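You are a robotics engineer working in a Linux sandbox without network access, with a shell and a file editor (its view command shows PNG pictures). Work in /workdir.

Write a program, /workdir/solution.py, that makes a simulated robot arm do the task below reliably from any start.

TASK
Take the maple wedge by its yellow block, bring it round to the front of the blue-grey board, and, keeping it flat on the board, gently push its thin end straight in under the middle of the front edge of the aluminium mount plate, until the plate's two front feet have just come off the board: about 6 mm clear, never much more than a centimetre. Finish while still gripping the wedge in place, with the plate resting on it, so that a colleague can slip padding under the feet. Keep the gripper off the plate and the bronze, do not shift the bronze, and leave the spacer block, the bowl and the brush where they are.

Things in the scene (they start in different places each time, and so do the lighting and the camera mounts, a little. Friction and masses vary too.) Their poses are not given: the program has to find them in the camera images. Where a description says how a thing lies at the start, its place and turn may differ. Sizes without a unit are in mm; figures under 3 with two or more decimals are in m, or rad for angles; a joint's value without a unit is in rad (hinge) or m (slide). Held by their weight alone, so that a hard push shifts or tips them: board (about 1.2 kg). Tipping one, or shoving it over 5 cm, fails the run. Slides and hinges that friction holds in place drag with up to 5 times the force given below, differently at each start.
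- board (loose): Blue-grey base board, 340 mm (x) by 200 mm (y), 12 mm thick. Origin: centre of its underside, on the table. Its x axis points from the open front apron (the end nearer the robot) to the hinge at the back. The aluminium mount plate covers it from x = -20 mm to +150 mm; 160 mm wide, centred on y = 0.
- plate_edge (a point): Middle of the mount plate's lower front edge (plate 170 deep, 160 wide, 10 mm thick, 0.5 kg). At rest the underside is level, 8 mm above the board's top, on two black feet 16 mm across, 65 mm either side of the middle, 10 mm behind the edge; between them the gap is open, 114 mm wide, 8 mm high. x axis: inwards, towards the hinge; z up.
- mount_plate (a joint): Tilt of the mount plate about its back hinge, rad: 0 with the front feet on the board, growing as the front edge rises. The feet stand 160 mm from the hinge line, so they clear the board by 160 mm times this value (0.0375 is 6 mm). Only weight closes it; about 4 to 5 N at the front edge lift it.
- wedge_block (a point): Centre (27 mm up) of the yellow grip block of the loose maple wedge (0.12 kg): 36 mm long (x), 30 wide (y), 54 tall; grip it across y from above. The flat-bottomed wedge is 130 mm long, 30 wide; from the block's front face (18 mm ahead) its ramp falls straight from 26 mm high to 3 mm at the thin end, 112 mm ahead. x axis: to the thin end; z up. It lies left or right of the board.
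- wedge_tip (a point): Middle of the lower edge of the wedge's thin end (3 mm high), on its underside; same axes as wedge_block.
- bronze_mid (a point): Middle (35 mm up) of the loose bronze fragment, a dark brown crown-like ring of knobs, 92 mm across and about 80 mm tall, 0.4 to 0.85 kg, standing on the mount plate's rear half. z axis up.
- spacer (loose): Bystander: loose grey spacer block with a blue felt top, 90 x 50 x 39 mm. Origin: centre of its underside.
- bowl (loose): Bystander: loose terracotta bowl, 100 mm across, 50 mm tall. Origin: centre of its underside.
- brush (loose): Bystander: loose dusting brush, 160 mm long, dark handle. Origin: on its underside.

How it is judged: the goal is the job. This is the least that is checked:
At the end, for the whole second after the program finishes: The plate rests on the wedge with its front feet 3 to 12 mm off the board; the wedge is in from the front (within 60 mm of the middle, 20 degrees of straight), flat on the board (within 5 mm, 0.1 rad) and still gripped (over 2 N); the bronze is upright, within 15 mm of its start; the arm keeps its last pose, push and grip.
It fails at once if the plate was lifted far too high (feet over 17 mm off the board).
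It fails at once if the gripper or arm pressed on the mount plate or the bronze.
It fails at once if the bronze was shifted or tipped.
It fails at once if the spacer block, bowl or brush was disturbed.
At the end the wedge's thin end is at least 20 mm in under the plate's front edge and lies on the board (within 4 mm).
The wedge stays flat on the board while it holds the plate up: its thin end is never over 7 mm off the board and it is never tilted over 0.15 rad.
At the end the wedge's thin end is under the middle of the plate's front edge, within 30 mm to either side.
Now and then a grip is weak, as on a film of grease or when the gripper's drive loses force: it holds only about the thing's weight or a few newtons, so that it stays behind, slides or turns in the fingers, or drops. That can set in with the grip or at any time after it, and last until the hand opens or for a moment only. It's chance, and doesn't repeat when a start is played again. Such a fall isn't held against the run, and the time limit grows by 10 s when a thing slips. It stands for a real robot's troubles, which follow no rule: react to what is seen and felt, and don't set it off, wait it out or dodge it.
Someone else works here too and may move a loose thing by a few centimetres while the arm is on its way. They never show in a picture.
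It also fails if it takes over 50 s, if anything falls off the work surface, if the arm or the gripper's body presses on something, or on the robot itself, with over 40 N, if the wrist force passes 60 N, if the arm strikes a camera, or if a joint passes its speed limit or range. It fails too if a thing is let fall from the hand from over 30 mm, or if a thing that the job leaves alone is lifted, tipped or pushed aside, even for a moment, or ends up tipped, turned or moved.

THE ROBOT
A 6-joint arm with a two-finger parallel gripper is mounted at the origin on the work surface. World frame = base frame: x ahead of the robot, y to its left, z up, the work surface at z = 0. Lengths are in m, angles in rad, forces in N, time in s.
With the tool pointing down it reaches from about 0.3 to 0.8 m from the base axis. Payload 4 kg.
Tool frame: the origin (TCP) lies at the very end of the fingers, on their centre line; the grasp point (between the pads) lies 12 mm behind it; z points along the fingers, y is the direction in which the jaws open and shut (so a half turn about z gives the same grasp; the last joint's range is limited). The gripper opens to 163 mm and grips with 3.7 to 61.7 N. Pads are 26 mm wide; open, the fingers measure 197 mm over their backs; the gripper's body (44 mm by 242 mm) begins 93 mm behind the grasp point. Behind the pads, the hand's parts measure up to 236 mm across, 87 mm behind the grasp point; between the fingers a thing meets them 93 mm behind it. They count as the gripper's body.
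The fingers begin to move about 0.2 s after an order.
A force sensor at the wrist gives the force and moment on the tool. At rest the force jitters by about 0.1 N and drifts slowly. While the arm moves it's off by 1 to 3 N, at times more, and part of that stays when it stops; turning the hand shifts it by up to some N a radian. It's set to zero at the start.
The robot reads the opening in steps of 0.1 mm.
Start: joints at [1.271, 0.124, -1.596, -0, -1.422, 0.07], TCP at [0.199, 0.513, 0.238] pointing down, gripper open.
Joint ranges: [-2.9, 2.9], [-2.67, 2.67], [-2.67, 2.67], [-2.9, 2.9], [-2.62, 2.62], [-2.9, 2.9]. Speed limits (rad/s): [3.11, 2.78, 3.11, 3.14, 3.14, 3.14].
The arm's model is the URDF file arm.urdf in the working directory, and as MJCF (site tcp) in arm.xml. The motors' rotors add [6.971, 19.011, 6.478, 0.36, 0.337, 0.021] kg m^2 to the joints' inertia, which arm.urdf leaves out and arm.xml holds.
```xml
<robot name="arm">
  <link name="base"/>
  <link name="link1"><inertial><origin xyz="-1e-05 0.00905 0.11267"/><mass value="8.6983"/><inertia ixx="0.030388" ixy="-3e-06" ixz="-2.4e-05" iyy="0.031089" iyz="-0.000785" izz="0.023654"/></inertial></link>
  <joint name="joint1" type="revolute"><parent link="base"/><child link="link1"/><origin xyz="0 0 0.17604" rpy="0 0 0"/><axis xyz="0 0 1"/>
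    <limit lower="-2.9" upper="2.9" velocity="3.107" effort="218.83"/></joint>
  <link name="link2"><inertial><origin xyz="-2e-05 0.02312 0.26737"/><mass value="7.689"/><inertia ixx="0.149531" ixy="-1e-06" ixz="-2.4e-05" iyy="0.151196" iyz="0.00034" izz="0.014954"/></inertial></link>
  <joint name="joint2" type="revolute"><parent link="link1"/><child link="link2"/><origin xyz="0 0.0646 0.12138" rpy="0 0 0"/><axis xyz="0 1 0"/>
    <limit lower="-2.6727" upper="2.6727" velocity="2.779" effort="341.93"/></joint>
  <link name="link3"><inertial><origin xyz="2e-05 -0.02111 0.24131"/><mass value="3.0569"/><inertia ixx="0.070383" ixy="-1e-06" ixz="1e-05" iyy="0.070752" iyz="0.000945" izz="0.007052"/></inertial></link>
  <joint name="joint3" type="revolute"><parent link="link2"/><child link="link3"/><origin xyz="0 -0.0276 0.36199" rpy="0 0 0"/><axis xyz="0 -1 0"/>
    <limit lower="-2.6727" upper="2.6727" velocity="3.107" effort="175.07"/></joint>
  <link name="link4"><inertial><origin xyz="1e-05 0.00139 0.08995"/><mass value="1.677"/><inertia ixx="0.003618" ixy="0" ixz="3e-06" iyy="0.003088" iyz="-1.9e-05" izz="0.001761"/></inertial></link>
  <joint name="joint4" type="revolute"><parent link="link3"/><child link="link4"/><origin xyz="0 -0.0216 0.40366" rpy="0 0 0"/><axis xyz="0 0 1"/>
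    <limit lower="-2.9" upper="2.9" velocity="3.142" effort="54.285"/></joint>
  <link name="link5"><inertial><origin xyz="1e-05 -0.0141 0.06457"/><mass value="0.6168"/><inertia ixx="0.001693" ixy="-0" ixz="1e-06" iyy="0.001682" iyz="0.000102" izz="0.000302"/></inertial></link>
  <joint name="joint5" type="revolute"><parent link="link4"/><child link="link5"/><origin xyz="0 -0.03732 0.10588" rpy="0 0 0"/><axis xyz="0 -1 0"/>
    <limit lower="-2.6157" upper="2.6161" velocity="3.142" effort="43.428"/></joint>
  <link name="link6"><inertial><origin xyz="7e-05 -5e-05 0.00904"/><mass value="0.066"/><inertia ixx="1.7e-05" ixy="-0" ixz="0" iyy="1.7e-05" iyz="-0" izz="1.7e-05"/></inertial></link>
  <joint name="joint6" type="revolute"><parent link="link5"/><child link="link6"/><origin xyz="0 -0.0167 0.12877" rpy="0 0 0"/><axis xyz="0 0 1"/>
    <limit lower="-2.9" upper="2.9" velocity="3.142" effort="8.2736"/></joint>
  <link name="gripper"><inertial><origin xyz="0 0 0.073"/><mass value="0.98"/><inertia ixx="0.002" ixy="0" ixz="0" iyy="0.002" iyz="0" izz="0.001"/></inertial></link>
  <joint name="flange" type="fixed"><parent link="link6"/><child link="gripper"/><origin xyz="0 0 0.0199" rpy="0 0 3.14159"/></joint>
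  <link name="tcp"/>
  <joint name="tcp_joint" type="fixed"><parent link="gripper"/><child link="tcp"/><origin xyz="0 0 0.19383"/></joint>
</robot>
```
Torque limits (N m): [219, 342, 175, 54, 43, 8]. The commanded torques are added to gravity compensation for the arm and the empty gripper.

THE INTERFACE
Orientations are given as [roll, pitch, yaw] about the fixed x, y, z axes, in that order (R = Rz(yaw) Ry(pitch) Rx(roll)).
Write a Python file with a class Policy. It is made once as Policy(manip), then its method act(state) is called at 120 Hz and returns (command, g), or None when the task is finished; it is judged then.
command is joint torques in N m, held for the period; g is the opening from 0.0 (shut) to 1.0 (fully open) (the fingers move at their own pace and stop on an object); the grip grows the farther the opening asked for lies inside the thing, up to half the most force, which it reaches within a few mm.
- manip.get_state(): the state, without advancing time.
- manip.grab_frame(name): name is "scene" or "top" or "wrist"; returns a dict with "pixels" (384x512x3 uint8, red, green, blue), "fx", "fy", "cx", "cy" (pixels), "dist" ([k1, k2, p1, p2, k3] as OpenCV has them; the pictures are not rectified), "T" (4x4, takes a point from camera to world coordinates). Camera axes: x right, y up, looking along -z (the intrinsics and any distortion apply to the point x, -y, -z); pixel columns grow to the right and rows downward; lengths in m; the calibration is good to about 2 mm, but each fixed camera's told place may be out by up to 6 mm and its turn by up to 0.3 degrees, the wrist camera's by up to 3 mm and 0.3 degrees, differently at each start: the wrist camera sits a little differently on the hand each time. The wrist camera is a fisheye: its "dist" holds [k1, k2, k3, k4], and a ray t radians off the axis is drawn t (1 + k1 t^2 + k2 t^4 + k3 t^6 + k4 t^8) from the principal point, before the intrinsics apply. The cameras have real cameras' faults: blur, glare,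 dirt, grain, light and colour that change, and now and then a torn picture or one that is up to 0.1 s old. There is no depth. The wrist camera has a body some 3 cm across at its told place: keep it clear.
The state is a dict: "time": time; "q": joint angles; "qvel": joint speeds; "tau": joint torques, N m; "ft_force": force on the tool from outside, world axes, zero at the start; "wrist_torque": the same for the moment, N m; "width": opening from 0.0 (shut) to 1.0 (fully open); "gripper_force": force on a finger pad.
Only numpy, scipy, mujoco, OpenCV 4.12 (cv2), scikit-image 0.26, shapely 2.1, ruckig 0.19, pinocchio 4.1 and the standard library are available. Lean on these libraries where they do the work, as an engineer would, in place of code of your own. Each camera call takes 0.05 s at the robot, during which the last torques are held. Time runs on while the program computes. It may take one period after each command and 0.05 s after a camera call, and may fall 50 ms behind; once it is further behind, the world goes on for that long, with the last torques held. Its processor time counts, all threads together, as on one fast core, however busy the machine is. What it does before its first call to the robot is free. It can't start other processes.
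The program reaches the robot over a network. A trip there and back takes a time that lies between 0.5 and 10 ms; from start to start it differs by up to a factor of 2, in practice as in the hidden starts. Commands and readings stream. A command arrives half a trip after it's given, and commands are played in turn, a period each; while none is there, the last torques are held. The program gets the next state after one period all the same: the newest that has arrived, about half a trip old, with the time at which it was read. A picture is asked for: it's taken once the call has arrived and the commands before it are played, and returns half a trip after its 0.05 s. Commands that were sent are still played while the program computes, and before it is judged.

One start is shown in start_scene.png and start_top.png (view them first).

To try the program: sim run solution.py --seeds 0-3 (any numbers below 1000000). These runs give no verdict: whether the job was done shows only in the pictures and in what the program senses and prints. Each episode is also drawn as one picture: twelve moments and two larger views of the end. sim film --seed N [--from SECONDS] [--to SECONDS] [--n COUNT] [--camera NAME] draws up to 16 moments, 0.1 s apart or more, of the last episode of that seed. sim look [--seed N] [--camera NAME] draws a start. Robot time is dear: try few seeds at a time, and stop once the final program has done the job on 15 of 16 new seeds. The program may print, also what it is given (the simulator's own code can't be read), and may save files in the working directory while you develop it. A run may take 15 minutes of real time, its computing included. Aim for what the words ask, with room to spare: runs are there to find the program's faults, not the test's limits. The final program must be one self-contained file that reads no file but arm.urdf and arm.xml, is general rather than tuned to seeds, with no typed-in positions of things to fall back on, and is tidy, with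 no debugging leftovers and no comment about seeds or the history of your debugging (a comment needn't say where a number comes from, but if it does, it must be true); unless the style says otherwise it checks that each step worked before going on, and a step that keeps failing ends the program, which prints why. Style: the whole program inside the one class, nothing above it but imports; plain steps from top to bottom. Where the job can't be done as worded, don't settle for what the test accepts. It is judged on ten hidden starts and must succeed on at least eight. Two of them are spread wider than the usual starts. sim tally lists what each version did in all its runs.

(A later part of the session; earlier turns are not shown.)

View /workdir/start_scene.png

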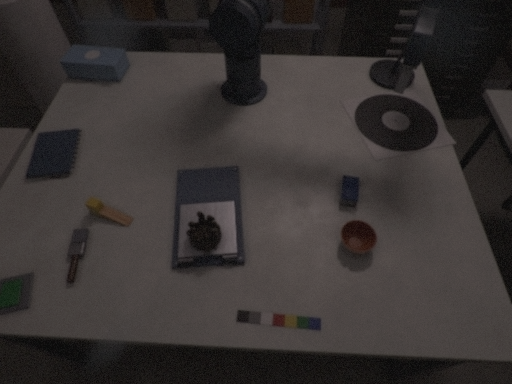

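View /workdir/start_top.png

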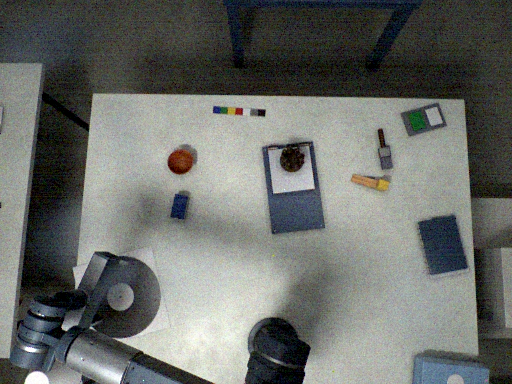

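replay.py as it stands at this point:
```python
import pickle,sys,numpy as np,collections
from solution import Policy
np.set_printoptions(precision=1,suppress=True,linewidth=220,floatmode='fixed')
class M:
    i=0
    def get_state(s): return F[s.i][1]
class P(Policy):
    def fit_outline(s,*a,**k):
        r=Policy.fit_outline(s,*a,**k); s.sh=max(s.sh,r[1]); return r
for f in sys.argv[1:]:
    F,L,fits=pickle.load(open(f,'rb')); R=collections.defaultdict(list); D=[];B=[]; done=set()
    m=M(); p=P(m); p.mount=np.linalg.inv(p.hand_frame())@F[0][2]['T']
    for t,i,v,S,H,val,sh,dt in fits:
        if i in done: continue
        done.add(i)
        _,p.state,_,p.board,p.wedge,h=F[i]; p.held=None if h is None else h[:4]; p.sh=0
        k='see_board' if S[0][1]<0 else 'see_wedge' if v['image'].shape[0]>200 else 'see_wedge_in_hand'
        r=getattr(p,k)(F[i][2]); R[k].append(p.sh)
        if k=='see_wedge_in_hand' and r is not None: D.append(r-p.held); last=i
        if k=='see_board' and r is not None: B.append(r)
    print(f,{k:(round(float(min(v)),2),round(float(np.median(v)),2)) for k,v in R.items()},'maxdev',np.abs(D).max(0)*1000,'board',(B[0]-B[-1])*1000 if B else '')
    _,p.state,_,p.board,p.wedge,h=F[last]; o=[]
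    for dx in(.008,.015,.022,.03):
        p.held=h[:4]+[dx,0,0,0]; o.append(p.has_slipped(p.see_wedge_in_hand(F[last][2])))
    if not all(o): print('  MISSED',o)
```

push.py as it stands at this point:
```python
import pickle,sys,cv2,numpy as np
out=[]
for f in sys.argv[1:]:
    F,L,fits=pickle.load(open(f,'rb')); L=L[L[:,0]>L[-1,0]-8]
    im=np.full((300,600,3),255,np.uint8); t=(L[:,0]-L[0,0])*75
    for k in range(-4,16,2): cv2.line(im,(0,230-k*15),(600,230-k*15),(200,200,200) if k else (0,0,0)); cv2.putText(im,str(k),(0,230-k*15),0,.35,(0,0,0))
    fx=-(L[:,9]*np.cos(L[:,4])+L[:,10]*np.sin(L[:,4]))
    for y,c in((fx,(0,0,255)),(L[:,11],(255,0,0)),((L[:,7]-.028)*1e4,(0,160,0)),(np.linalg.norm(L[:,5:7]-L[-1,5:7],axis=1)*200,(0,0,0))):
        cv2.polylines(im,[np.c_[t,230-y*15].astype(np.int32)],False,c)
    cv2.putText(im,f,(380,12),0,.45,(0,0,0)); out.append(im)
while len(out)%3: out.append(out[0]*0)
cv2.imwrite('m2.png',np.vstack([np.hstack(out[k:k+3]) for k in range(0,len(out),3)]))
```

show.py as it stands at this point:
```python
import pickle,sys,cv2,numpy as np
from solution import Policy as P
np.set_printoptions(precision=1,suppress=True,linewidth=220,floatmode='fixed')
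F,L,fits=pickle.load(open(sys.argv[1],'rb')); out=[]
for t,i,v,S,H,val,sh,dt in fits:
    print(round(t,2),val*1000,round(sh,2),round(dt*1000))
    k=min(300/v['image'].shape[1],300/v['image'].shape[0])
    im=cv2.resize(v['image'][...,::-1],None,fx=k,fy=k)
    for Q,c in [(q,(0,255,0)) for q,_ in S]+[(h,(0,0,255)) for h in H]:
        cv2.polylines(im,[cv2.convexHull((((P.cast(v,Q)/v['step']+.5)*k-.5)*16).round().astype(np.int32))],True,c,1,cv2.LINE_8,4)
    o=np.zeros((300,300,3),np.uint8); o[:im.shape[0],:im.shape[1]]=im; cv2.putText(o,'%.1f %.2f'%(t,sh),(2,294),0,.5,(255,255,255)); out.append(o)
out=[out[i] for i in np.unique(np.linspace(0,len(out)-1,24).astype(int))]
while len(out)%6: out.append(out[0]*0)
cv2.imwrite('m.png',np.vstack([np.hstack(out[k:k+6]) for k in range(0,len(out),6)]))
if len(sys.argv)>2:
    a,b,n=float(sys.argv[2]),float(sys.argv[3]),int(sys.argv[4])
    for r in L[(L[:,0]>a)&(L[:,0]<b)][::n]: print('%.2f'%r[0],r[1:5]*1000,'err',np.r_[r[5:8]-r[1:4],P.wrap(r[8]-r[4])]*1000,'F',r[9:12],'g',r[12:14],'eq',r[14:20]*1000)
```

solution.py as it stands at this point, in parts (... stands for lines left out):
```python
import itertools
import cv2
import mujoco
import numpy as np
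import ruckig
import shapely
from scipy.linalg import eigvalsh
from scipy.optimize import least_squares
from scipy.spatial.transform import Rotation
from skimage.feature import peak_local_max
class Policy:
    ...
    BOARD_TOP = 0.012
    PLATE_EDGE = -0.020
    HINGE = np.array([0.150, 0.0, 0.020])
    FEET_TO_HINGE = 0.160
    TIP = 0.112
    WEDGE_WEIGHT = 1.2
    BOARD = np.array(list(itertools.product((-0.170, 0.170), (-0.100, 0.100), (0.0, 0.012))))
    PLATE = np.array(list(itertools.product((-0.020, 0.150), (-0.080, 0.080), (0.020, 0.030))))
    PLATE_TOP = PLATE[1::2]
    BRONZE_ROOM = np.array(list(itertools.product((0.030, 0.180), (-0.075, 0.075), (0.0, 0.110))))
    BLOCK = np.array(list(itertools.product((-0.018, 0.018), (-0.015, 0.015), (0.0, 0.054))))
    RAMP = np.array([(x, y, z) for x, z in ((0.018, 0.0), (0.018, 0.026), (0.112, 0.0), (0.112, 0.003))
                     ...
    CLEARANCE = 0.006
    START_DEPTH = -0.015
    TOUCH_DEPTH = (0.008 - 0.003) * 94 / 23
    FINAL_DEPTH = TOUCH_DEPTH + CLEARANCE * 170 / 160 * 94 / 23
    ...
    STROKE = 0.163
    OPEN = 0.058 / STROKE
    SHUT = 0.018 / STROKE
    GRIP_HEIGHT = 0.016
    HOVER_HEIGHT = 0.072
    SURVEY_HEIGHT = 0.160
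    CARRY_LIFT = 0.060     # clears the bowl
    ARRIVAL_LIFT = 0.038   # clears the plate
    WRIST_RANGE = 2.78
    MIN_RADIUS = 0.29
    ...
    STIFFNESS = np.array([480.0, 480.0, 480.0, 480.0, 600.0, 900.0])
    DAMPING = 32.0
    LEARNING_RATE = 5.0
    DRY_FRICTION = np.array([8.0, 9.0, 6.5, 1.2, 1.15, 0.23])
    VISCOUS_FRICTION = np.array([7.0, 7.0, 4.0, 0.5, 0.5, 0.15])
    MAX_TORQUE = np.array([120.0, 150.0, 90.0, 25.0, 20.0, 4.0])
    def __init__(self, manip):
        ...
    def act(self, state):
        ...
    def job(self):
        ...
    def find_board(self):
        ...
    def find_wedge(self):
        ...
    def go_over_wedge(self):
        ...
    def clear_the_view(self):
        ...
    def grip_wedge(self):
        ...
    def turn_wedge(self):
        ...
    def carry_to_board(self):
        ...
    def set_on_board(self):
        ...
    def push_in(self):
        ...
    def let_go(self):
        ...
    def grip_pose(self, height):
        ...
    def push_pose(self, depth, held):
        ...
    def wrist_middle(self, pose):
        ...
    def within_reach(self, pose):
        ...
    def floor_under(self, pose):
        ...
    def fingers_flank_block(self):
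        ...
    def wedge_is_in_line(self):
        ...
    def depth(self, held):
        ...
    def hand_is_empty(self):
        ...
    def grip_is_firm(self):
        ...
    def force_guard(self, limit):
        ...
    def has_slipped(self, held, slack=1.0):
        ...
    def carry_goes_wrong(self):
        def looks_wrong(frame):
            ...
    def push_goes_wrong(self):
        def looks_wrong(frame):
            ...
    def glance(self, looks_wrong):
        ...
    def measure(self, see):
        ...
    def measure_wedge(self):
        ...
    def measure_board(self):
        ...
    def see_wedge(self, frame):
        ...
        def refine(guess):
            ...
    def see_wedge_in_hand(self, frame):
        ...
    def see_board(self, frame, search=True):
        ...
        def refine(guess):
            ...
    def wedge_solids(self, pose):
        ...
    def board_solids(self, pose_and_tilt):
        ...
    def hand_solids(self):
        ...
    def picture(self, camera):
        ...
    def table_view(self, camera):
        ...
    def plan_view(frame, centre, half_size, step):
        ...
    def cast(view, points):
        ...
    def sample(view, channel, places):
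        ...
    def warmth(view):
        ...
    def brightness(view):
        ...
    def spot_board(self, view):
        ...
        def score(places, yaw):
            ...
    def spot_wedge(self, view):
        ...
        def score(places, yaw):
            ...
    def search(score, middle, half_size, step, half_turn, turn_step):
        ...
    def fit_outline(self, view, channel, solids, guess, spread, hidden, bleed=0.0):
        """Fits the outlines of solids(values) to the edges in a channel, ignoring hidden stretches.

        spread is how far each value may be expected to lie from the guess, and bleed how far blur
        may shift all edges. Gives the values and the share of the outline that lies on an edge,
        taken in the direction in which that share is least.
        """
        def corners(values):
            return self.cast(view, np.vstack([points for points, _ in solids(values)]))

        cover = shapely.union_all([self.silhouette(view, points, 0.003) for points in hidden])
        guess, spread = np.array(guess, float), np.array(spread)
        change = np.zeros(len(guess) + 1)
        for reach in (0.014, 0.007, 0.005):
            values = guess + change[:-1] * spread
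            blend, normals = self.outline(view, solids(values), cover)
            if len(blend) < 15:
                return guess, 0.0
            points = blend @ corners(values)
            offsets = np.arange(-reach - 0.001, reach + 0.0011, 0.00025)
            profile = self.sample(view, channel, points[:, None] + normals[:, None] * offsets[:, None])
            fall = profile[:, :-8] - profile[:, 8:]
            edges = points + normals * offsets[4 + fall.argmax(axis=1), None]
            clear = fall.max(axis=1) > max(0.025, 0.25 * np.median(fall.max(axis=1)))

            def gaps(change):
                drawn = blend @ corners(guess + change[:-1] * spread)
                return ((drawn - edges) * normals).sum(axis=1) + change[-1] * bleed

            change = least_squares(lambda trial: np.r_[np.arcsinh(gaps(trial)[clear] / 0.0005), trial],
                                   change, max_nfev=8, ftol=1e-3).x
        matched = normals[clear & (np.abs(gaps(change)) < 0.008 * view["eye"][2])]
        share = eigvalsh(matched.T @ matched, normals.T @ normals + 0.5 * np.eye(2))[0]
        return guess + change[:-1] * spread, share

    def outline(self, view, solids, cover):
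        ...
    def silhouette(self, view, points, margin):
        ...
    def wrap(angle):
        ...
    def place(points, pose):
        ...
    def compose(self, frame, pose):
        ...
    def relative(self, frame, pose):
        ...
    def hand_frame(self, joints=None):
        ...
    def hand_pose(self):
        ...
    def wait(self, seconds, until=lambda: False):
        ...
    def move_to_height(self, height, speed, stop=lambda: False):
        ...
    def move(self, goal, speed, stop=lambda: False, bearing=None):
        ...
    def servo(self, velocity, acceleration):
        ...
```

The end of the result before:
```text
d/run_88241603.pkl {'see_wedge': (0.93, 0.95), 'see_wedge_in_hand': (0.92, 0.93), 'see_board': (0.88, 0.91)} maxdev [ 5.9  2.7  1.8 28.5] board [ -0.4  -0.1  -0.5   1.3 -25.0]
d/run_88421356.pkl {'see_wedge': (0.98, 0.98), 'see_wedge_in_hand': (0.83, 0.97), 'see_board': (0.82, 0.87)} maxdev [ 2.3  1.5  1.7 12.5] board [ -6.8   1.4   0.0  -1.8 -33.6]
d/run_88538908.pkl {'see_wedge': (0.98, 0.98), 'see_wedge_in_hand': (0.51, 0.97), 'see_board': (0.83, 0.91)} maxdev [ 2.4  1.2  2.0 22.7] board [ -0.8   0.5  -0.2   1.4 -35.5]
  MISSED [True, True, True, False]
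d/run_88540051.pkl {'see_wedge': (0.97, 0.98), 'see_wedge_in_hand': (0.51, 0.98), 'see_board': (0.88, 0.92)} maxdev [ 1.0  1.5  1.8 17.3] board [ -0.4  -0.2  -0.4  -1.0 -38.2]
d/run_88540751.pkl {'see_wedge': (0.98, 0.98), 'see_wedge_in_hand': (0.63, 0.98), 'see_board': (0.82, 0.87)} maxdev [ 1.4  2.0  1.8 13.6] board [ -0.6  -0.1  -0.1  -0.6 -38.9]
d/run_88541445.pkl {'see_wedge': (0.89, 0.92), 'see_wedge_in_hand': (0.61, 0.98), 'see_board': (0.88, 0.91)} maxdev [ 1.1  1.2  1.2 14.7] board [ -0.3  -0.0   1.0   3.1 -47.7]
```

```bash
cd /workdir; cat > t.py <<'E'
import pickle,sys,numpy as np,cv2
from solution import Policy
class M:
    def get_state(s): return F[0][1]
class P(Policy):
    def fit_outline(s,v,ch,so,g,sp,h,**k):
        r=Policy.fit_outline(s,v,ch,so,g,sp,h,**k); s.o=(r[1],v,ch,so(r[0]),h); return r
out=[]
for f in sys.argv[1:]:
    F,L,fits=pickle.load(open(f,'rb')); p=P(M()); p.mount=np.linalg.inv(p.hand_frame())@F[0][2]['T']; R=[]
    for n,p.state,fr,p.board,p.wedge,p.held in F:
        if p.held is not None: p.see_wedge_in_hand(fr); R.append(p.o)
    row=[]
    for sh,v,ch,S,H in (min(R,key=lambda r:r[0]),R[-1]):
        for im in (np.clip(v['image'][...,::-1]*1.5,0,255),np.dstack([np.clip(ch*130+100,0,255)]*3)):
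            im=cv2.resize(im.astype(np.uint8),None,fx=2,fy=2)
            if len(row)%2==0:
              for Q,c in [(q,(0,255,0)) for q,_ in S]+[(h,(0,0,255)) for h in H]: cv2.polylines(im,[cv2.convexHull((p.cast(v,Q)*2000+.5).round().astype(np.int32))],True,c)
            cv2.putText(im,'%.2f'%sh,(300,190),0,.6,(255,255,255)); row.append(im)
    out.append(np.hstack(row))
cv2.imwrite('m.png',np.vstack(out))
E
python t.py d/run_885*.pkl
```

View /workdir/m.png

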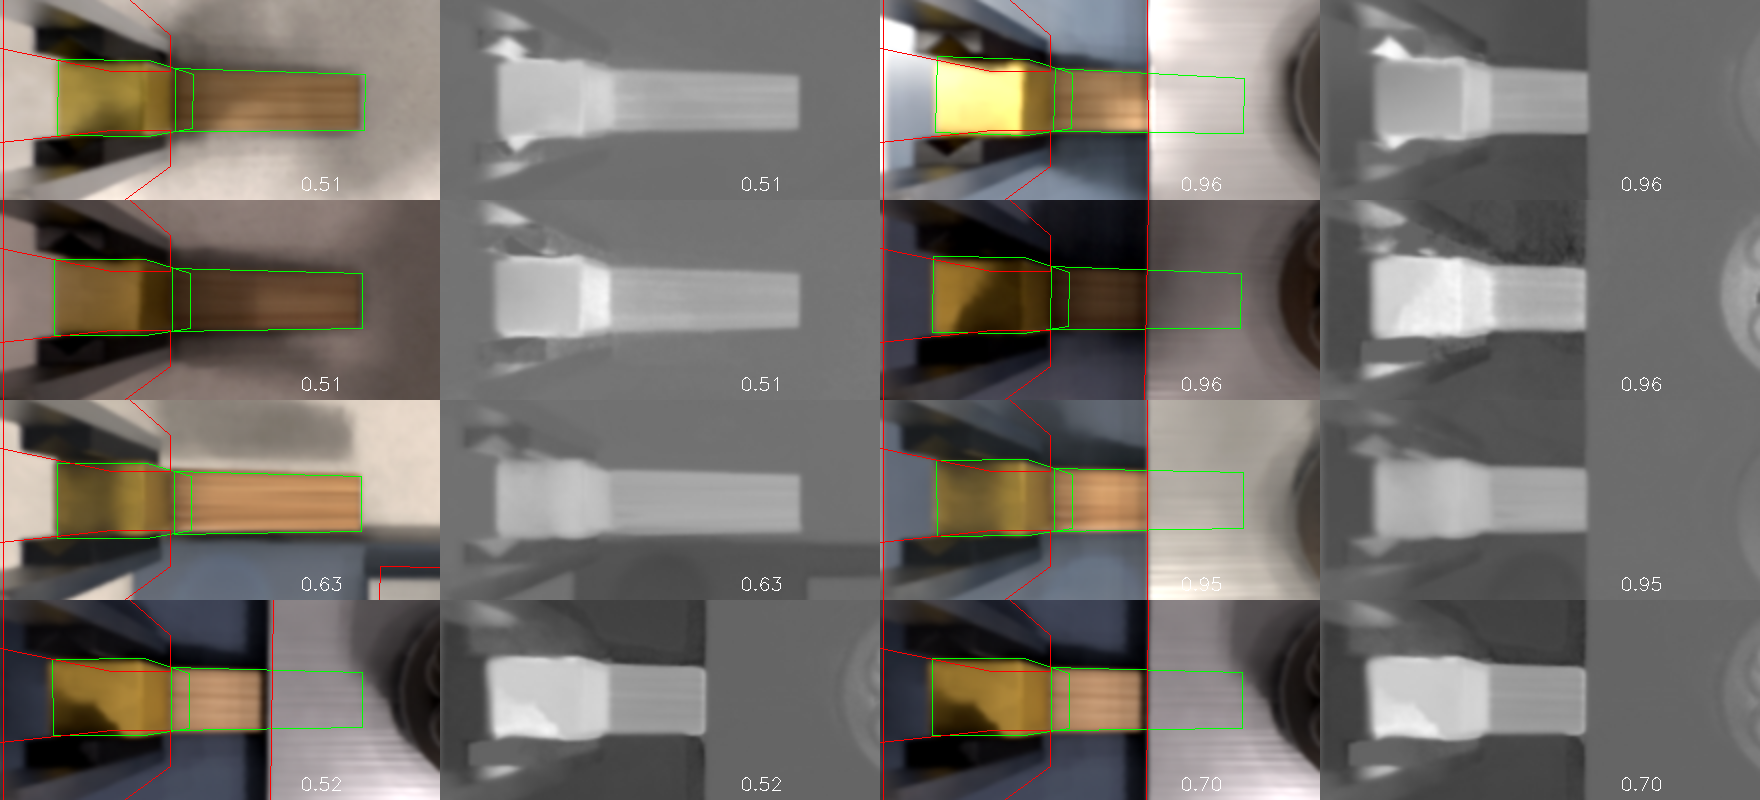

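```bash
cd /workdir; sed -i 's/0.008 \* view\["eye"\]\[2\]/0.003/; s/for reach in (0.014, 0.007, 0.005)/for reach in (0.014, 0.007, 0.007)/; s/0.25 \* np.median/0.3 * np.median/' solution.py; python replay.py d/run*pkl; cat solution.py wrap.py > dev.py; sim run dev.py --seeds 6,11,44,41 | tee o.txt; python push.py $(grep -o 'd/run.*pkl' o.txt);  python replay.py $(grep -o 'd/run.*pkl' o.txt)
```

```text
d/run_88241603.pkl {'see_wedge': (0.93, 0.98), 'see_wedge_in_hand': (0.87, 0.93), 'see_board': (0.88, 0.91)} maxdev [ 5.9  2.7  1.8 28.5] board [ -0.4  -0.0  -0.4   1.1 -25.7]
d/run_88421356.pkl {'see_wedge': (0.98, 0.98), 'see_wedge_in_hand': (0.95, 0.98), 'see_board': (0.81, 0.88)} maxdev [ 2.3  1.5  1.7 12.5] board [ -6.8   1.4  -0.1  -2.0 -33.0]
d/run_88538908.pkl {'see_wedge': (0.98, 0.98), 'see_wedge_in_hand': (0.96, 0.97), 'see_board': (0.87, 0.91)} maxdev [ 2.4  1.2  2.0 22.7] board [ -0.8   0.5  -0.2   1.5 -36.1]
  MISSED [True, True, True, False]
d/run_88540051.pkl {'see_wedge': (0.98, 0.98), 'see_wedge_in_hand': (0.96, 0.98), 'see_board': (0.88, 0.92)} maxdev [ 1.0  1.5  1.8 17.3] board [ -0.4  -0.2  -0.3  -1.2 -38.7]
d/run_88540751.pkl {'see_wedge': (0.98, 0.98), 'see_wedge_in_hand': (0.93, 0.98), 'see_board': (0.81, 0.87)} maxdev [ 1.4  2.0  1.8 13.6] board [ -0.6  -0.2   0.0  -0.7 -39.0]
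d/run_88541445.pkl {'see_wedge': (0.92, 0.98), 'see_wedge_in_hand': (0.96, 0.98), 'see_board': (0.88, 0.91)} maxdev [ 1.1  1.2  1.2 14.7] board [ -0.3  -0.0   1.0   3.5 -47.3]
seed 6: ran (34.89 s, 0.25 s of it while the program computed)
  peaks (forces smoothed over 0.04 s; joint_speed as a share of its limit): {'wrist_N': 5.81, 'joint_speed': 0.63}
  printed:
    Taking the wedge anew: the grip is weak or empty
    Taking the wedge anew: it pointed at the robot, beyond the wrist's range, and has been turned
    Done: the wedge is 46 mm in and the feet look 4.9 mm clear
    log d/run_88793738.pkl t 33.5
seed 11: ran (32.83 s, 0.37 s of it while the program computed)
  peaks (forces smoothed over 0.04 s; joint_speed as a share of its limit): {'wrist_N': 6.87, 'joint_speed': 0.64}
  printed:
    Taking the wedge anew: it pointed at the robot, beyond the wrist's range, and has been turned
    Done: the wedge is 44 mm in and the feet look 5.4 mm clear
    log d/run_88787916.pkl t 31.5
seed 44: ran (25.25 s, 0.47 s of it while the program computed)
  peaks (forces smoothed over 0.04 s; joint_speed as a share of its limit): {'wrist_N': 9.7, 'joint_speed': 0.57}
  printed:
    Done: the wedge is 46 mm in and the feet look 6.6 mm clear
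    log d/run_88781664.pkl t 23.9
seed 41: ran (23.16 s, 0.42 s of it while the program computed)
  peaks (forces smoothed over 0.04 s; joint_speed as a share of its limit): {'wrist_N': 5.94, 'joint_speed': 0.58}; upsets: ['wedge was moved 15 mm at 1.4 s']
  printed:
    Done: the wedge is 45 mm in and the feet look 5.8 mm clear
    log d/run_88781520.pkl t 21.8
seed 6 drawn, picture: /workdir/pics/film_11_6.png
seed 11 drawn, picture: /workdir/pics/film_11_11.png
seed 41 drawn, picture: /workdir/pics/film_11_41.png
seed 44 drawn, picture: /workdir/pics/film_11_44.png
4 run
d/run_88793738.pkl {'see_wedge': (0.67, 0.97), 'see_wedge_in_hand': (0.96, 0.98), 'see_board': (0.88, 0.93)} maxdev [ 1.2  1.0  0.9 12.9] board [ -0.7   0.1  -0.6  -1.1 -29.7]
d/run_88787916.pkl {'see_wedge': (0.96, 0.98), 'see_wedge_in_hand': (0.93, 0.98), 'see_board': (0.87, 0.95)} maxdev [ 1.1  1.5  1.8 16.2] board [ -0.9   0.1  -0.3  -0.8 -34.6]
d/run_88781664.pkl {'see_wedge': (0.98, 0.98), 'see_wedge_in_hand': (0.83, 0.98), 'see_board': (0.88, 0.93)} maxdev [ 1.5  2.5  1.8 23.9] board [  0.2  -0.1   1.1   3.3 -47.2]
d/run_88781520.pkl {'see_wedge': (0.98, 0.98), 'see_wedge_in_hand': (0.88, 0.98), 'see_board': (0.88, 0.93)} maxdev [ 1.7  1.1  1.9 24.1] board [ -0.5  -0.2  -0.1  -0.7 -34.4]
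```

View /workdir/m2.png

View /workdir/pics/film_11_44.png

```bash
cd /workdir; python show.py d/run_88793738.pkl 5.5 12 20 | tail -n 36; sed -n 1,300p solution.py
```

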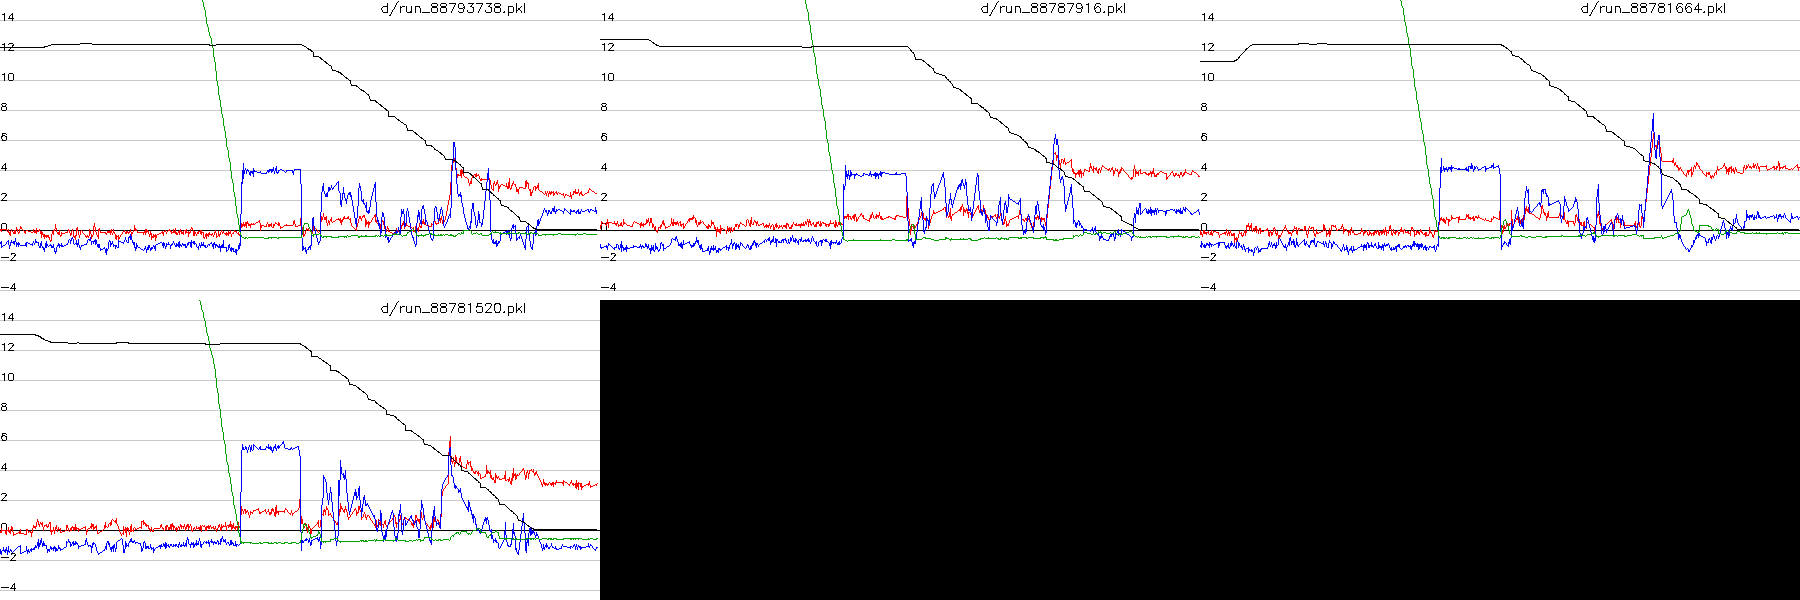

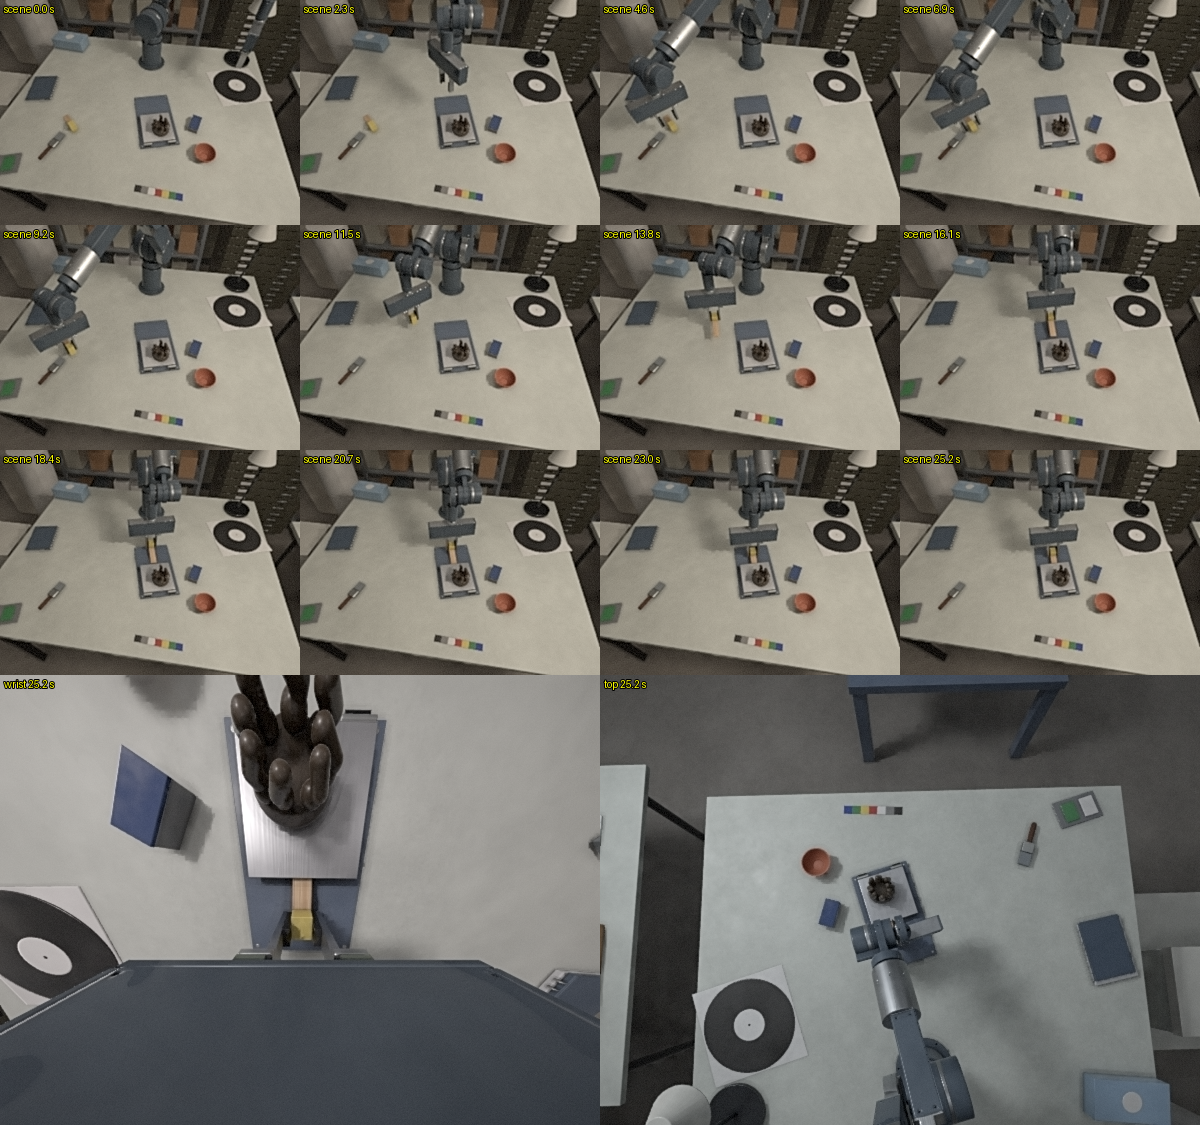

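```text
5.84 [ 459.0 -345.5   50.0 -436.2] err [0.2 0.2 0.1 0.2] F [ 0.1 -0.5  0.2] g [58.0  0.0] eq [-0.5  0.1 -0.1 -0.0  0.1 -0.3]
6.01 [ 459.0 -345.5   49.2 -436.2] err [0.2 0.2 0.2 0.2] F [ 0.0 -0.5  0.2] g [58.0  0.0] eq [-0.5  0.1 -0.2 -0.0  0.2 -0.3]
6.17 [ 459.0 -345.5   42.9 -436.2] err [ 0.2  0.2 -0.1  0.2] F [ 0.2 -0.5  0.3] g [58.0  0.0] eq [-0.5 -0.1  0.1 -0.0 -0.1 -0.3]
6.34 [ 459.0 -345.5   31.7 -436.2] err [ 0.2  0.2 -0.0  0.2] F [-0.2 -0.1  0.3] g [58.0  0.0] eq [-0.5  0.0  0.0 -0.0 -0.0 -0.3]
6.51 [ 459.0 -345.5   21.1 -436.2] err [ 0.2  0.2 -0.0  0.2] F [ 0.0 -0.2 -0.4] g [58.0  0.0] eq [-0.5 -0.1 -0.0 -0.0 -0.0 -0.3]
6.67 [ 459.0 -345.5   16.3 -436.2] err [ 0.2  0.2 -0.0  0.2] F [ 0.0 -0.5 -0.3] g [58.0  0.0] eq [-0.5 -0.0 -0.0 -0.0  0.0 -0.3]
6.84 [ 459.0 -345.5   16.0 -436.2] err [0.2 0.2 0.1 0.2] F [ 0.1 -0.6 -0.2] g [58.0  0.0] eq [-0.5  0.1 -0.1 -0.0  0.1 -0.3]
7.13 [ 459.0 -345.5   16.0 -436.2] err [0.2 0.2 0.1 0.2] F [ 0.1 -0.6 -0.2] g [58.0  0.0] eq [-0.5  0.1 -0.1 -0.0  0.1 -0.3]
7.30 [ 459.5 -345.7   16.0 -436.6] err [ 0.2  0.1 -0.0  0.5] F [ 0.1 -0.6  0.2] g [58.0  0.0] eq [-0.2 -0.1 -0.1 -0.0 -0.3  0.3]
7.47 [ 459.5 -345.7   16.0 -436.6] err [ 0.2  0.1 -0.0  0.5] F [ 0.3 -0.6  0.1] g [58.0  0.0] eq [-0.2 -0.1 -0.0 -0.0 -0.3  0.3]
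7.63 [ 459.5 -345.7   16.0 -436.6] err [ 0.2  0.1 -0.0  0.5] F [ 0.1 -0.4  0.3] g [51.4  0.0] eq [-0.2 -0.1 -0.0 -0.0 -0.3  0.3]
7.80 [ 459.5 -345.7   16.0 -436.6] err [ 0.2  0.1 -0.0  0.5] F [-0.0 -0.4  0.4] g [29.8 30.8] eq [-0.2 -0.1 -0.1 -0.0 -0.3  0.3]
7.97 [ 459.5 -345.7   16.0 -436.6] err [ 0.2  0.1 -0.0  0.5] F [ 0.4 -0.4 -0.0] g [29.8 23.1] eq [-0.2 -0.1 -0.0 -0.0 -0.3  0.3]
8.13 [ 459.5 -345.7   16.0 -436.6] err [ 0.2  0.1 -0.0  0.5] F [ 0.1 -0.4  0.2] g [30.0  7.1] eq [-0.2 -0.1 -0.1 -0.0 -0.3  0.3]
8.30 [ 459.5 -345.7   16.0 -436.6] err [ 0.2  0.1 -0.0  0.5] F [ 0.1 -0.4 -0.0] g [39.2  0.0] eq [-0.2 -0.1 -0.1 -0.0 -0.3  0.3]
8.47 [ 459.5 -345.7   16.0 -436.6] err [ 0.2  0.1 -0.0  0.5] F [-0.1 -0.5 -0.2] g [57.1  0.0] eq [-0.2 -0.1 -0.1 -0.0 -0.3  0.3]
8.76 [ 459.5 -345.7   16.0 -436.6] err [ 0.2  0.1 -0.0  0.5] F [ 0.1 -0.5  0.1] g [58.0  0.0] eq [-0.2 -0.1 -0.1 -0.0 -0.3  0.3]
8.93 [ 459.2 -346.2   16.0 -434.1] err [ 0.3  0.3 -0.0  1.1] F [-0.1 -0.5  0.2] g [58.0  0.0] eq [-0.8 -0.0  0.0 -0.0 -0.3  0.3]
9.09 [ 459.1 -346.3   16.0 -433.5] err [ 0.3  0.3 -0.0  1.1] F [ 0.4 -0.6 -0.1] g [58.0  0.0] eq [-0.6 -0.0  0.1 -0.0 -0.3  0.5]
9.26 [ 459.1 -346.3   16.0 -433.5] err [ 0.3  0.3 -0.0  1.1] F [ 0.0 -0.3 -0.1] g [55.8  0.0] eq [-0.6 -0.0  0.1 -0.0 -0.3  0.5]
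9.43 [ 459.1 -346.3   16.0 -433.5] err [ 0.3  0.3 -0.0  1.1] F [-0.3 -1.0  0.2] g [29.8 30.8] eq [-0.6 -0.0  0.1 -0.0 -0.3  0.5]
9.59 [ 459.1 -346.3   16.0 -433.5] err [ 0.3  0.3 -0.0  1.1] F [ 0.1 -0.3  0.2] g [29.8 30.8] eq [-0.6 -0.0  0.1 -0.0 -0.3  0.5]
9.76 [ 459.1 -346.3   16.2 -433.5] err [ 0.2  0.3 -0.2  1.1] F [ 0.1 -0.4 -1.2] g [29.8 30.8] eq [-0.6 -0.2  0.2 -0.0 -0.5  0.5]
9.93 [ 459.1 -346.3   18.6 -433.5] err [0.2 0.3 0.0 1.1] F [-0.2 -0.2 -1.0] g [29.8 30.8] eq [-0.6  0.1 -0.0 -0.0  0.2  0.5]
10.09 [ 459.1 -346.3   20.0 -433.5] err [ 0.2  0.3 -0.1  1.1] F [-0.2 -0.2 -1.1] g [29.8 30.8] eq [-0.6 -0.1  0.0 -0.0 -0.0  0.5]
10.26 [ 459.1 -346.3   20.0 -428.7] err [ 0.2  0.3 -0.1 -0.1] F [ 0.4 -0.5 -1.2] g [29.8 30.8] eq [-0.6 -0.1  0.1 -0.0 -0.0 -0.7]
10.43 [ 459.1 -346.3   20.0 -383.1] err [ 0.2  0.3 -0.1  0.2] F [-0.3 -0.5 -1.5] g [29.8 30.8] eq [-0.6 -0.1  0.0 -0.0 -0.0 -0.4]
10.59 [ 459.1 -346.3   20.0 -298.0] err [ 0.2  0.3 -0.1  0.5] F [-0.1 -1.0 -1.0] g [29.8 30.8] eq [-0.6 -0.1  0.0 -0.1 -0.0 -0.1]
10.76 [ 459.1 -346.3   20.0 -208.7] err [ 0.2  0.3 -0.1  0.6] F [-0.5 -1.1 -1.4] g [29.8 30.8] eq [-0.6 -0.1  0.1 -0.0 -0.0 -0.0]
10.93 [ 459.1 -346.3   20.0 -119.4] err [ 0.2  0.3 -0.1  0.6] F [-0.1 -0.4 -0.7] g [29.8 30.8] eq [-0.6 -0.1  0.0 -0.0 -0.0 -0.0]
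11.09 [ 459.1 -346.3   20.0  -33.5] err [ 0.2  0.3 -0.1  1.0] F [-0.2 -0.2 -1.0] g [29.8 30.8] eq [-0.6 -0.1  0.0 -0.0 -0.0  0.4]
11.26 [ 459.1 -346.3   20.0   14.9] err [ 0.2  0.3 -0.1  1.0] F [ 0.3 -0.4 -1.2] g [29.8 30.8] eq [-0.6 -0.1  0.0 -0.0 -0.0  0.4]
11.43 [ 459.1 -346.3   20.0   20.9] err [ 0.2  0.3 -0.1  0.7] F [-0.1 -0.5 -0.9] g [29.8 30.8] eq [-0.6 -0.1  0.0 -0.0 -0.0  0.1]
11.59 [ 459.1 -346.3   18.9   20.9] err [ 0.3  0.3 -0.1  0.7] F [ 0.2 -0.8 -0.8] g [29.8 30.8] eq [-0.6 -0.1 -0.0 -0.0 -0.3  0.1]
11.76 [ 459.1 -346.3   16.7   20.9] err [ 0.1  0.4 -0.1  0.7] F [ 0.3 -0.0 -1.1] g [29.8 30.8] eq [-0.6 -0.1  0.2 -0.0 -0.1  0.1]
11.93 [ 459.1 -346.3   16.5   20.9] err [ 0.2  0.3 -0.0  0.7] F [ 0.3 -0.7 -0.8] g [29.8 30.8] eq [-0.6  0.1  0.1 -0.0 -0.0  0.1]
import itertools

import cv2
import mujoco
import numpy as np
import ruckig
import shapely
from scipy.linalg import eigvalsh
from scipy.optimize import least_squares
from scipy.spatial.transform import Rotation
from skimage.feature import peak_local_max


class Policy:
    """Pushes the wedge under the mount plate until the plate's front feet are 6 mm clear.

    The steps are generators that yield one command per control period. A pose is
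    [x, y, z, yaw]. The hand always points down; its frame lies at the TCP, z up, with x
    towards the wrist camera. The wedge's frame lies on its underside, below the block's centre.
    """

    # The things, in their own frames.
    BOARD_TOP = 0.012
    PLATE_EDGE = -0.020
    HINGE = np.array([0.150, 0.0, 0.020])
    FEET_TO_HINGE = 0.160
    TIP = 0.112
    WEDGE_WEIGHT = 1.2
    BOARD = np.array(list(itertools.product((-0.170, 0.170), (-0.100, 0.100), (0.0, 0.012))))
    PLATE = np.array(list(itertools.product((-0.020, 0.150), (-0.080, 0.080), (0.020, 0.030))))
    PLATE_TOP = PLATE[1::2]
    BRONZE_ROOM = np.array(list(itertools.product((0.030, 0.180), (-0.075, 0.075), (0.0, 0.110))))
    BLOCK = np.array(list(itertools.product((-0.018, 0.018), (-0.015, 0.015), (0.0, 0.054))))
    RAMP = np.array([(x, y, z) for x, z in ((0.018, 0.0), (0.018, 0.026), (0.112, 0.0), (0.112, 0.003))
                     for y in (-0.015, 0.015)])

    # Depths of the thin end under the plate's edge. The ramp rises 23 mm in 94 from 3 mm, the
    # gap is 8 mm high, and the edge rises 170/160 as far as the feet.
    CLEARANCE = 0.006
    START_DEPTH = -0.015
    TOUCH_DEPTH = (0.008 - 0.003) * 94 / 23
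    FINAL_DEPTH = TOUCH_DEPTH + CLEARANCE * 170 / 160 * 94 / 23

    # The hand.
    STROKE = 0.163
    OPEN = 0.058 / STROKE
    SHUT = 0.018 / STROKE
    GRIP_HEIGHT = 0.016
    HOVER_HEIGHT = 0.072
    SURVEY_HEIGHT = 0.160
    CARRY_LIFT = 0.060     # clears the bowl
    ARRIVAL_LIFT = 0.038   # clears the plate
    WRIST_RANGE = 2.78
    MIN_RADIUS = 0.29

    # The joint servo.
    STIFFNESS = np.array([480.0, 480.0, 480.0, 480.0, 600.0, 900.0])
    DAMPING = 32.0
    LEARNING_RATE = 5.0
    DRY_FRICTION = np.array([8.0, 9.0, 6.5, 1.2, 1.15, 0.23])
    VISCOUS_FRICTION = np.array([7.0, 7.0, 4.0, 0.5, 0.5, 0.15])
    MAX_TORQUE = np.array([120.0, 150.0, 90.0, 25.0, 20.0, 4.0])

    def __init__(self, manip):
        cv2.setNumThreads(1)
        self.model = mujoco.MjModel.from_xml_path("arm.xml")
        self.model.opt.gravity[:] = 0.0
        self.data = mujoco.MjData(self.model)
        self.manip = manip
        self.state = manip.get_state()
        self.joints = np.array(self.state["q"])
        self.target = self.hand_pose()
        self.opening = self.OPEN
        self.lag = np.zeros(6)
        self.force = np.zeros(3)
        self.period = 0.0
        self.mount = None      # the wrist camera in the hand's frame
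        self.board = None      # the board's pose
        self.wedge = None      # the wedge's pose where it was last seen or left
        self.held = None       # the wedge's pose in the hand, as gripped
        self.unloaded = None   # the upward wrist force when the hand neither bears nor presses the wedge
        self.level = 0.0       # the tilt that the plate seems to have on its feet
        self.next_glance = 0.0
        self.steps = self.job()

    def act(self, state):
        self.period = min(state["time"] - self.state["time"], 0.02)
        self.state = state
        self.force += 0.4 * (np.asarray(state["ft_force"]) - self.force)
        try:
            return next(self.steps, None)
        except RuntimeError as reason:
            print(f"Stopped: {reason}")
            return None

    # ------------------------------------------------------------------ the job

    def job(self):
        yield from self.wait(0.05)
        self.mount = np.linalg.inv(self.hand_frame()) @ self.picture("wrist")["T"]
        yield from self.find_board()
        yield from self.find_wedge()
        trouble = None
        for _ in range(6):
            if trouble:
                print(f"Taking the wedge anew: {trouble}")
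                yield from self.let_go()
            yield from self.go_over_wedge()
            trouble = yield from self.grip_wedge()
            if not trouble and not self.wedge_is_in_line():
                trouble = (yield from self.carry_to_board()) or (yield from self.set_on_board())
            if not trouble:
                trouble = yield from self.push_in()
            if not trouble:
                return
        raise RuntimeError(f"too many tries at the wedge; in the last one {trouble}")

    def find_board(self):
        """Finds the board roughly in a fixed camera's picture."""
        for camera in ("top", "top", "scene") * 3:
            self.board = self.spot_board(self.table_view(camera))
            yield from self.wait(0.05)
            if self.board is not None:
                return
        raise RuntimeError("the board is not to be seen")

    def find_wedge(self):
        """Finds the wedge roughly; two pictures from the fixed cameras must agree."""
        seen = []
        for camera in ("top", "top", "scene") * 3:
            wedge = self.spot_wedge(self.table_view(camera))
            yield from self.wait(0.05)
            if wedge is not None:
                if any(np.linalg.norm(wedge[:2] - other[:2]) < 0.03 for other in seen):
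                    self.wedge = wedge
                    return
                seen.append(wedge)
        raise RuntimeError("the wedge is not to be seen")

    def go_over_wedge(self):
        """Centres the open hand over the block, looking again after every move."""
        if self.fingers_flank_block() and (yield from self.measure_wedge()) and self.fingers_flank_block():
            return
        height = self.SURVEY_HEIGHT if self.target[2] > self.SURVEY_HEIGHT else self.HOVER_HEIGHT
        for _ in range(8):
            above = self.grip_pose(height)
            if self.target[2] < above[2] - 0.015:
                yield from self.move_to_height(above[2], 0.25)
            yield from self.move(above, 0.4)
            if (yield from self.measure_wedge()):
                miss = self.grip_pose(self.HOVER_HEIGHT) - self.target
                if np.linalg.norm(miss[:3]) < 0.015 and abs(miss[3]) < 0.15:
                    return
                height = self.HOVER_HEIGHT
            elif height == self.HOVER_HEIGHT:
                height = self.SURVEY_HEIGHT
            else:
                yield from self.clear_the_view()
                yield from self.find_wedge()
        raise RuntimeError("the hand could not be centred over the wedge")

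    def clear_the_view(self):
        """Swings the arm away from the wedge so that the fixed cameras can see it."""
        bearing = np.arctan2(self.target[1], self.target[0])
        bearing -= np.copysign(0.9, bearing)
        yield from self.move([0.4 * np.cos(bearing), 0.4 * np.sin(bearing), 0.22, bearing], 0.4)

    def grip_wedge(self):
        """Comes down around the block and grips it, with the thin end on the camera's side."""
        if not self.fingers_flank_block():
            yield from self.move(self.grip_pose(self.HOVER_HEIGHT), 0.2)
            for height, speed in ((0.050, 0.025), (self.GRIP_HEIGHT, 0.07)):
                if not (yield from self.move(self.grip_pose(height), speed, self.force_guard(5.0))):
                    return "the fingers met something on the way down"
            if not ((yield from self.measure_wedge()) and self.fingers_flank_block()):
                return "it does not lie between the fingers"
        yield from self.move(self.grip_pose(self.GRIP_HEIGHT), 0.06, self.force_guard(6.0))

        self.opening = self.SHUT
        yield from self.wait(0.15)
        self.unloaded = self.force[2]
        yield from self.wait(1.2, self.grip_is_firm)
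        yield from self.wait(0.25)
        if not self.grip_is_firm():
            return "the grip is weak or empty"
        self.held = self.relative(self.hand_pose(), self.wedge)
        if abs(self.held[3]) > np.pi / 2:
            yield from self.turn_wedge()
            return "it pointed at the robot, beyond the wrist's range, and has been turned"
        held = yield from self.measure(self.see_wedge_in_hand)
        if held is None:
            return "it does not lie straight in the fingers"
        self.held = held
        return None

    def turn_wedge(self):
        """Turns a wedge that is gripped back to front until the wrist can take it the right way."""
        turn = np.copysign(0.6, self.target[3] - self.wrist_middle(self.target))
        yield from self.move(self.target + [0, 0, 0.004, 0], 0.05)
        goal = np.append(self.target[:3], self.wrist_middle(self.target) + turn)
        yield from self.move(goal, 0.06, self.force_guard(6.0))

    def carry_to_board(self):
        """Lifts the wedge over the bystanders, turns it beside the apron and brings it over the board."""
        _, y, _, yaw = self.relative(self.board, self.wedge)
        high = self.GRIP_HEIGHT + self.CARRY_LIFT
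        over_apron = self.push_pose(self.START_DEPTH, self.held)
        over_apron[2] = self.GRIP_HEIGHT + self.ARRIVAL_LIFT
        route = [(np.r_[self.target[:2], high, self.target[3]], 0.1)]
        if abs(y) > 0.18 or abs(yaw) > 0.5:
            beside = self.within_reach(self.compose(self.board, [-0.15, np.copysign(0.2, y), 0, 0]))
            middle = self.wrist_middle(beside)
            route += [(np.r_[beside[:2], high, np.clip(self.target[3], middle - 2.4, middle + 2.4)], 0.18),
                      (np.r_[beside[:2], high, over_apron[3]], 0.2)]
        for goal, speed in route + [(over_apron, 0.14)]:
            knocked = self.force_guard(7.0)
            if not (yield from self.move(goal, speed, lambda: knocked() or self.carry_goes_wrong())):
                return "it slipped or met something on the way"
        return None

    def set_on_board(self):
        """Lines the wedge up in front of the plate and lowers it until the board takes its weight."""
        yield from self.measure_board()
        held = yield from self.measure(self.see_wedge_in_hand)
        if self.has_slipped(held):
            return "it slipped on the way"
        yield from self.move(self.push_pose(self.START_DEPTH, held), 0.1)
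        flat = self.BOARD_TOP + self.GRIP_HEIGHT
        knocked = self.force_guard(4.0)
        if not (yield from self.move_to_height(flat + 0.002, 0.022, lambda: knocked() or self.carry_goes_wrong())):
            return "it slipped or met the board too early"
        yield from self.wait(0.25)
        self.unloaded = self.force[2] + self.WEDGE_WEIGHT
        yield from self.move_to_height(flat - 0.004, 0.003, lambda: self.force[2] > self.unloaded)
        if abs(self.hand_pose()[2] - flat) > 0.0013:
            return "it did not come to lie flat on the board"
        return None

    def push_in(self):
        """Slides the wedge in, if possible in one stroke: starting anew under load can drag the board."""
        tilt = yield from self.measure_board()
        first_place = self.board[:2]
        for stroke in itertools.count():
            held = yield from self.measure(self.see_wedge_in_hand)
            if self.has_slipped(held) or not self.grip_is_firm():
                return "it slipped during the push"
            depth = self.depth(held)
            if depth < self.TOUCH_DEPTH:
                self.level = tilt
            if abs(depth - self.FINAL_DEPTH) < 0.005:
                break
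            if np.linalg.norm(self.board[:2] - first_place) > 0.009:
                raise RuntimeError("the board gives way before the wedge")
            if stroke == 4:
                raise RuntimeError("the wedge does not go in to its depth")
            jammed = self.force_guard(16.0)
            yield from self.move(self.push_pose(self.FINAL_DEPTH, held), 0.02,
                                 lambda: jammed() or self.push_goes_wrong(), bearing=self.unloaded + 0.5)
            tilt = yield from self.measure_board()
        clearance = (tilt - self.level) * self.FEET_TO_HINGE
        if not 0.003 < clearance < 0.011:
            raise RuntimeError(f"the wedge is in, but the feet look {clearance * 1000:.1f} mm clear")
        print(f"Done: the wedge is {depth * 1000:.0f} mm in and the feet look {clearance * 1000:.1f} mm clear")
        return None

    def let_go(self):
        """Sets the wedge down, if it is still in the hand, and opens the fingers."""
        if self.held is not None:
            self.wedge = self.compose(self.target, self.held)
            x, y, _, yaw = self.relative(self.board, self.wedge)
            if 0.075 < abs(y) < 0.13 and not self.hand_is_empty():
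                # On the board's edge it could topple.
                clear = self.compose(self.board, [x, np.copysign(0.14, y), 0.0, yaw])
                yield from self.move(np.r_[clear[:2], self.target[2:]], 0.08, self.force_guard(7.0))
                self.wedge = self.compose(self.target, self.held)
            self.wedge[2] = self.floor_under(self.wedge)
            landed = self.force_guard(8.0)
            for lift, speed in ((0.035, 0.06), (0.0005, 0.015)):
                height = self.wedge[2] + self.GRIP_HEIGHT + lift
                if height < self.target[2] and not (landed() or self.hand_is_empty()):
                    yield from self.move_to_height(height, speed, lambda: landed() or self.hand_is_empty())
        self.held = None
        self.opening = self.OPEN
        yield from self.wait(1.0, lambda: self.state["width"] > 0.95 * self.OPEN)

    # ------------------------------------------------------------------ where the hand goes

    def grip_pose(self, height):
        """The hand's pose over the block; back to front if the wrist can't turn far enough."""
        middle = self.wrist_middle(self.wedge)
        turn = self.wrap(self.wedge[3] - middle)
        already_there = abs(middle + turn - self.target[3]) < 0.5
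        if abs(turn) > self.WRIST_RANGE + (0.05 if already_there else 0.0):
            turn = self.wrap(turn + np.pi)
        return np.r_[self.wedge[:2], self.wedge[2] + height, middle + turn]

    def push_pose(self, depth, held):
        """The hand's pose, at its present height, that puts the thin end at this depth."""
        wedge = self.compose(self.board, [self.PLATE_EDGE + depth - self.TIP, 0, 0, 0])
        pose = self.compose(wedge, self.relative(held, np.zeros(4)))
```

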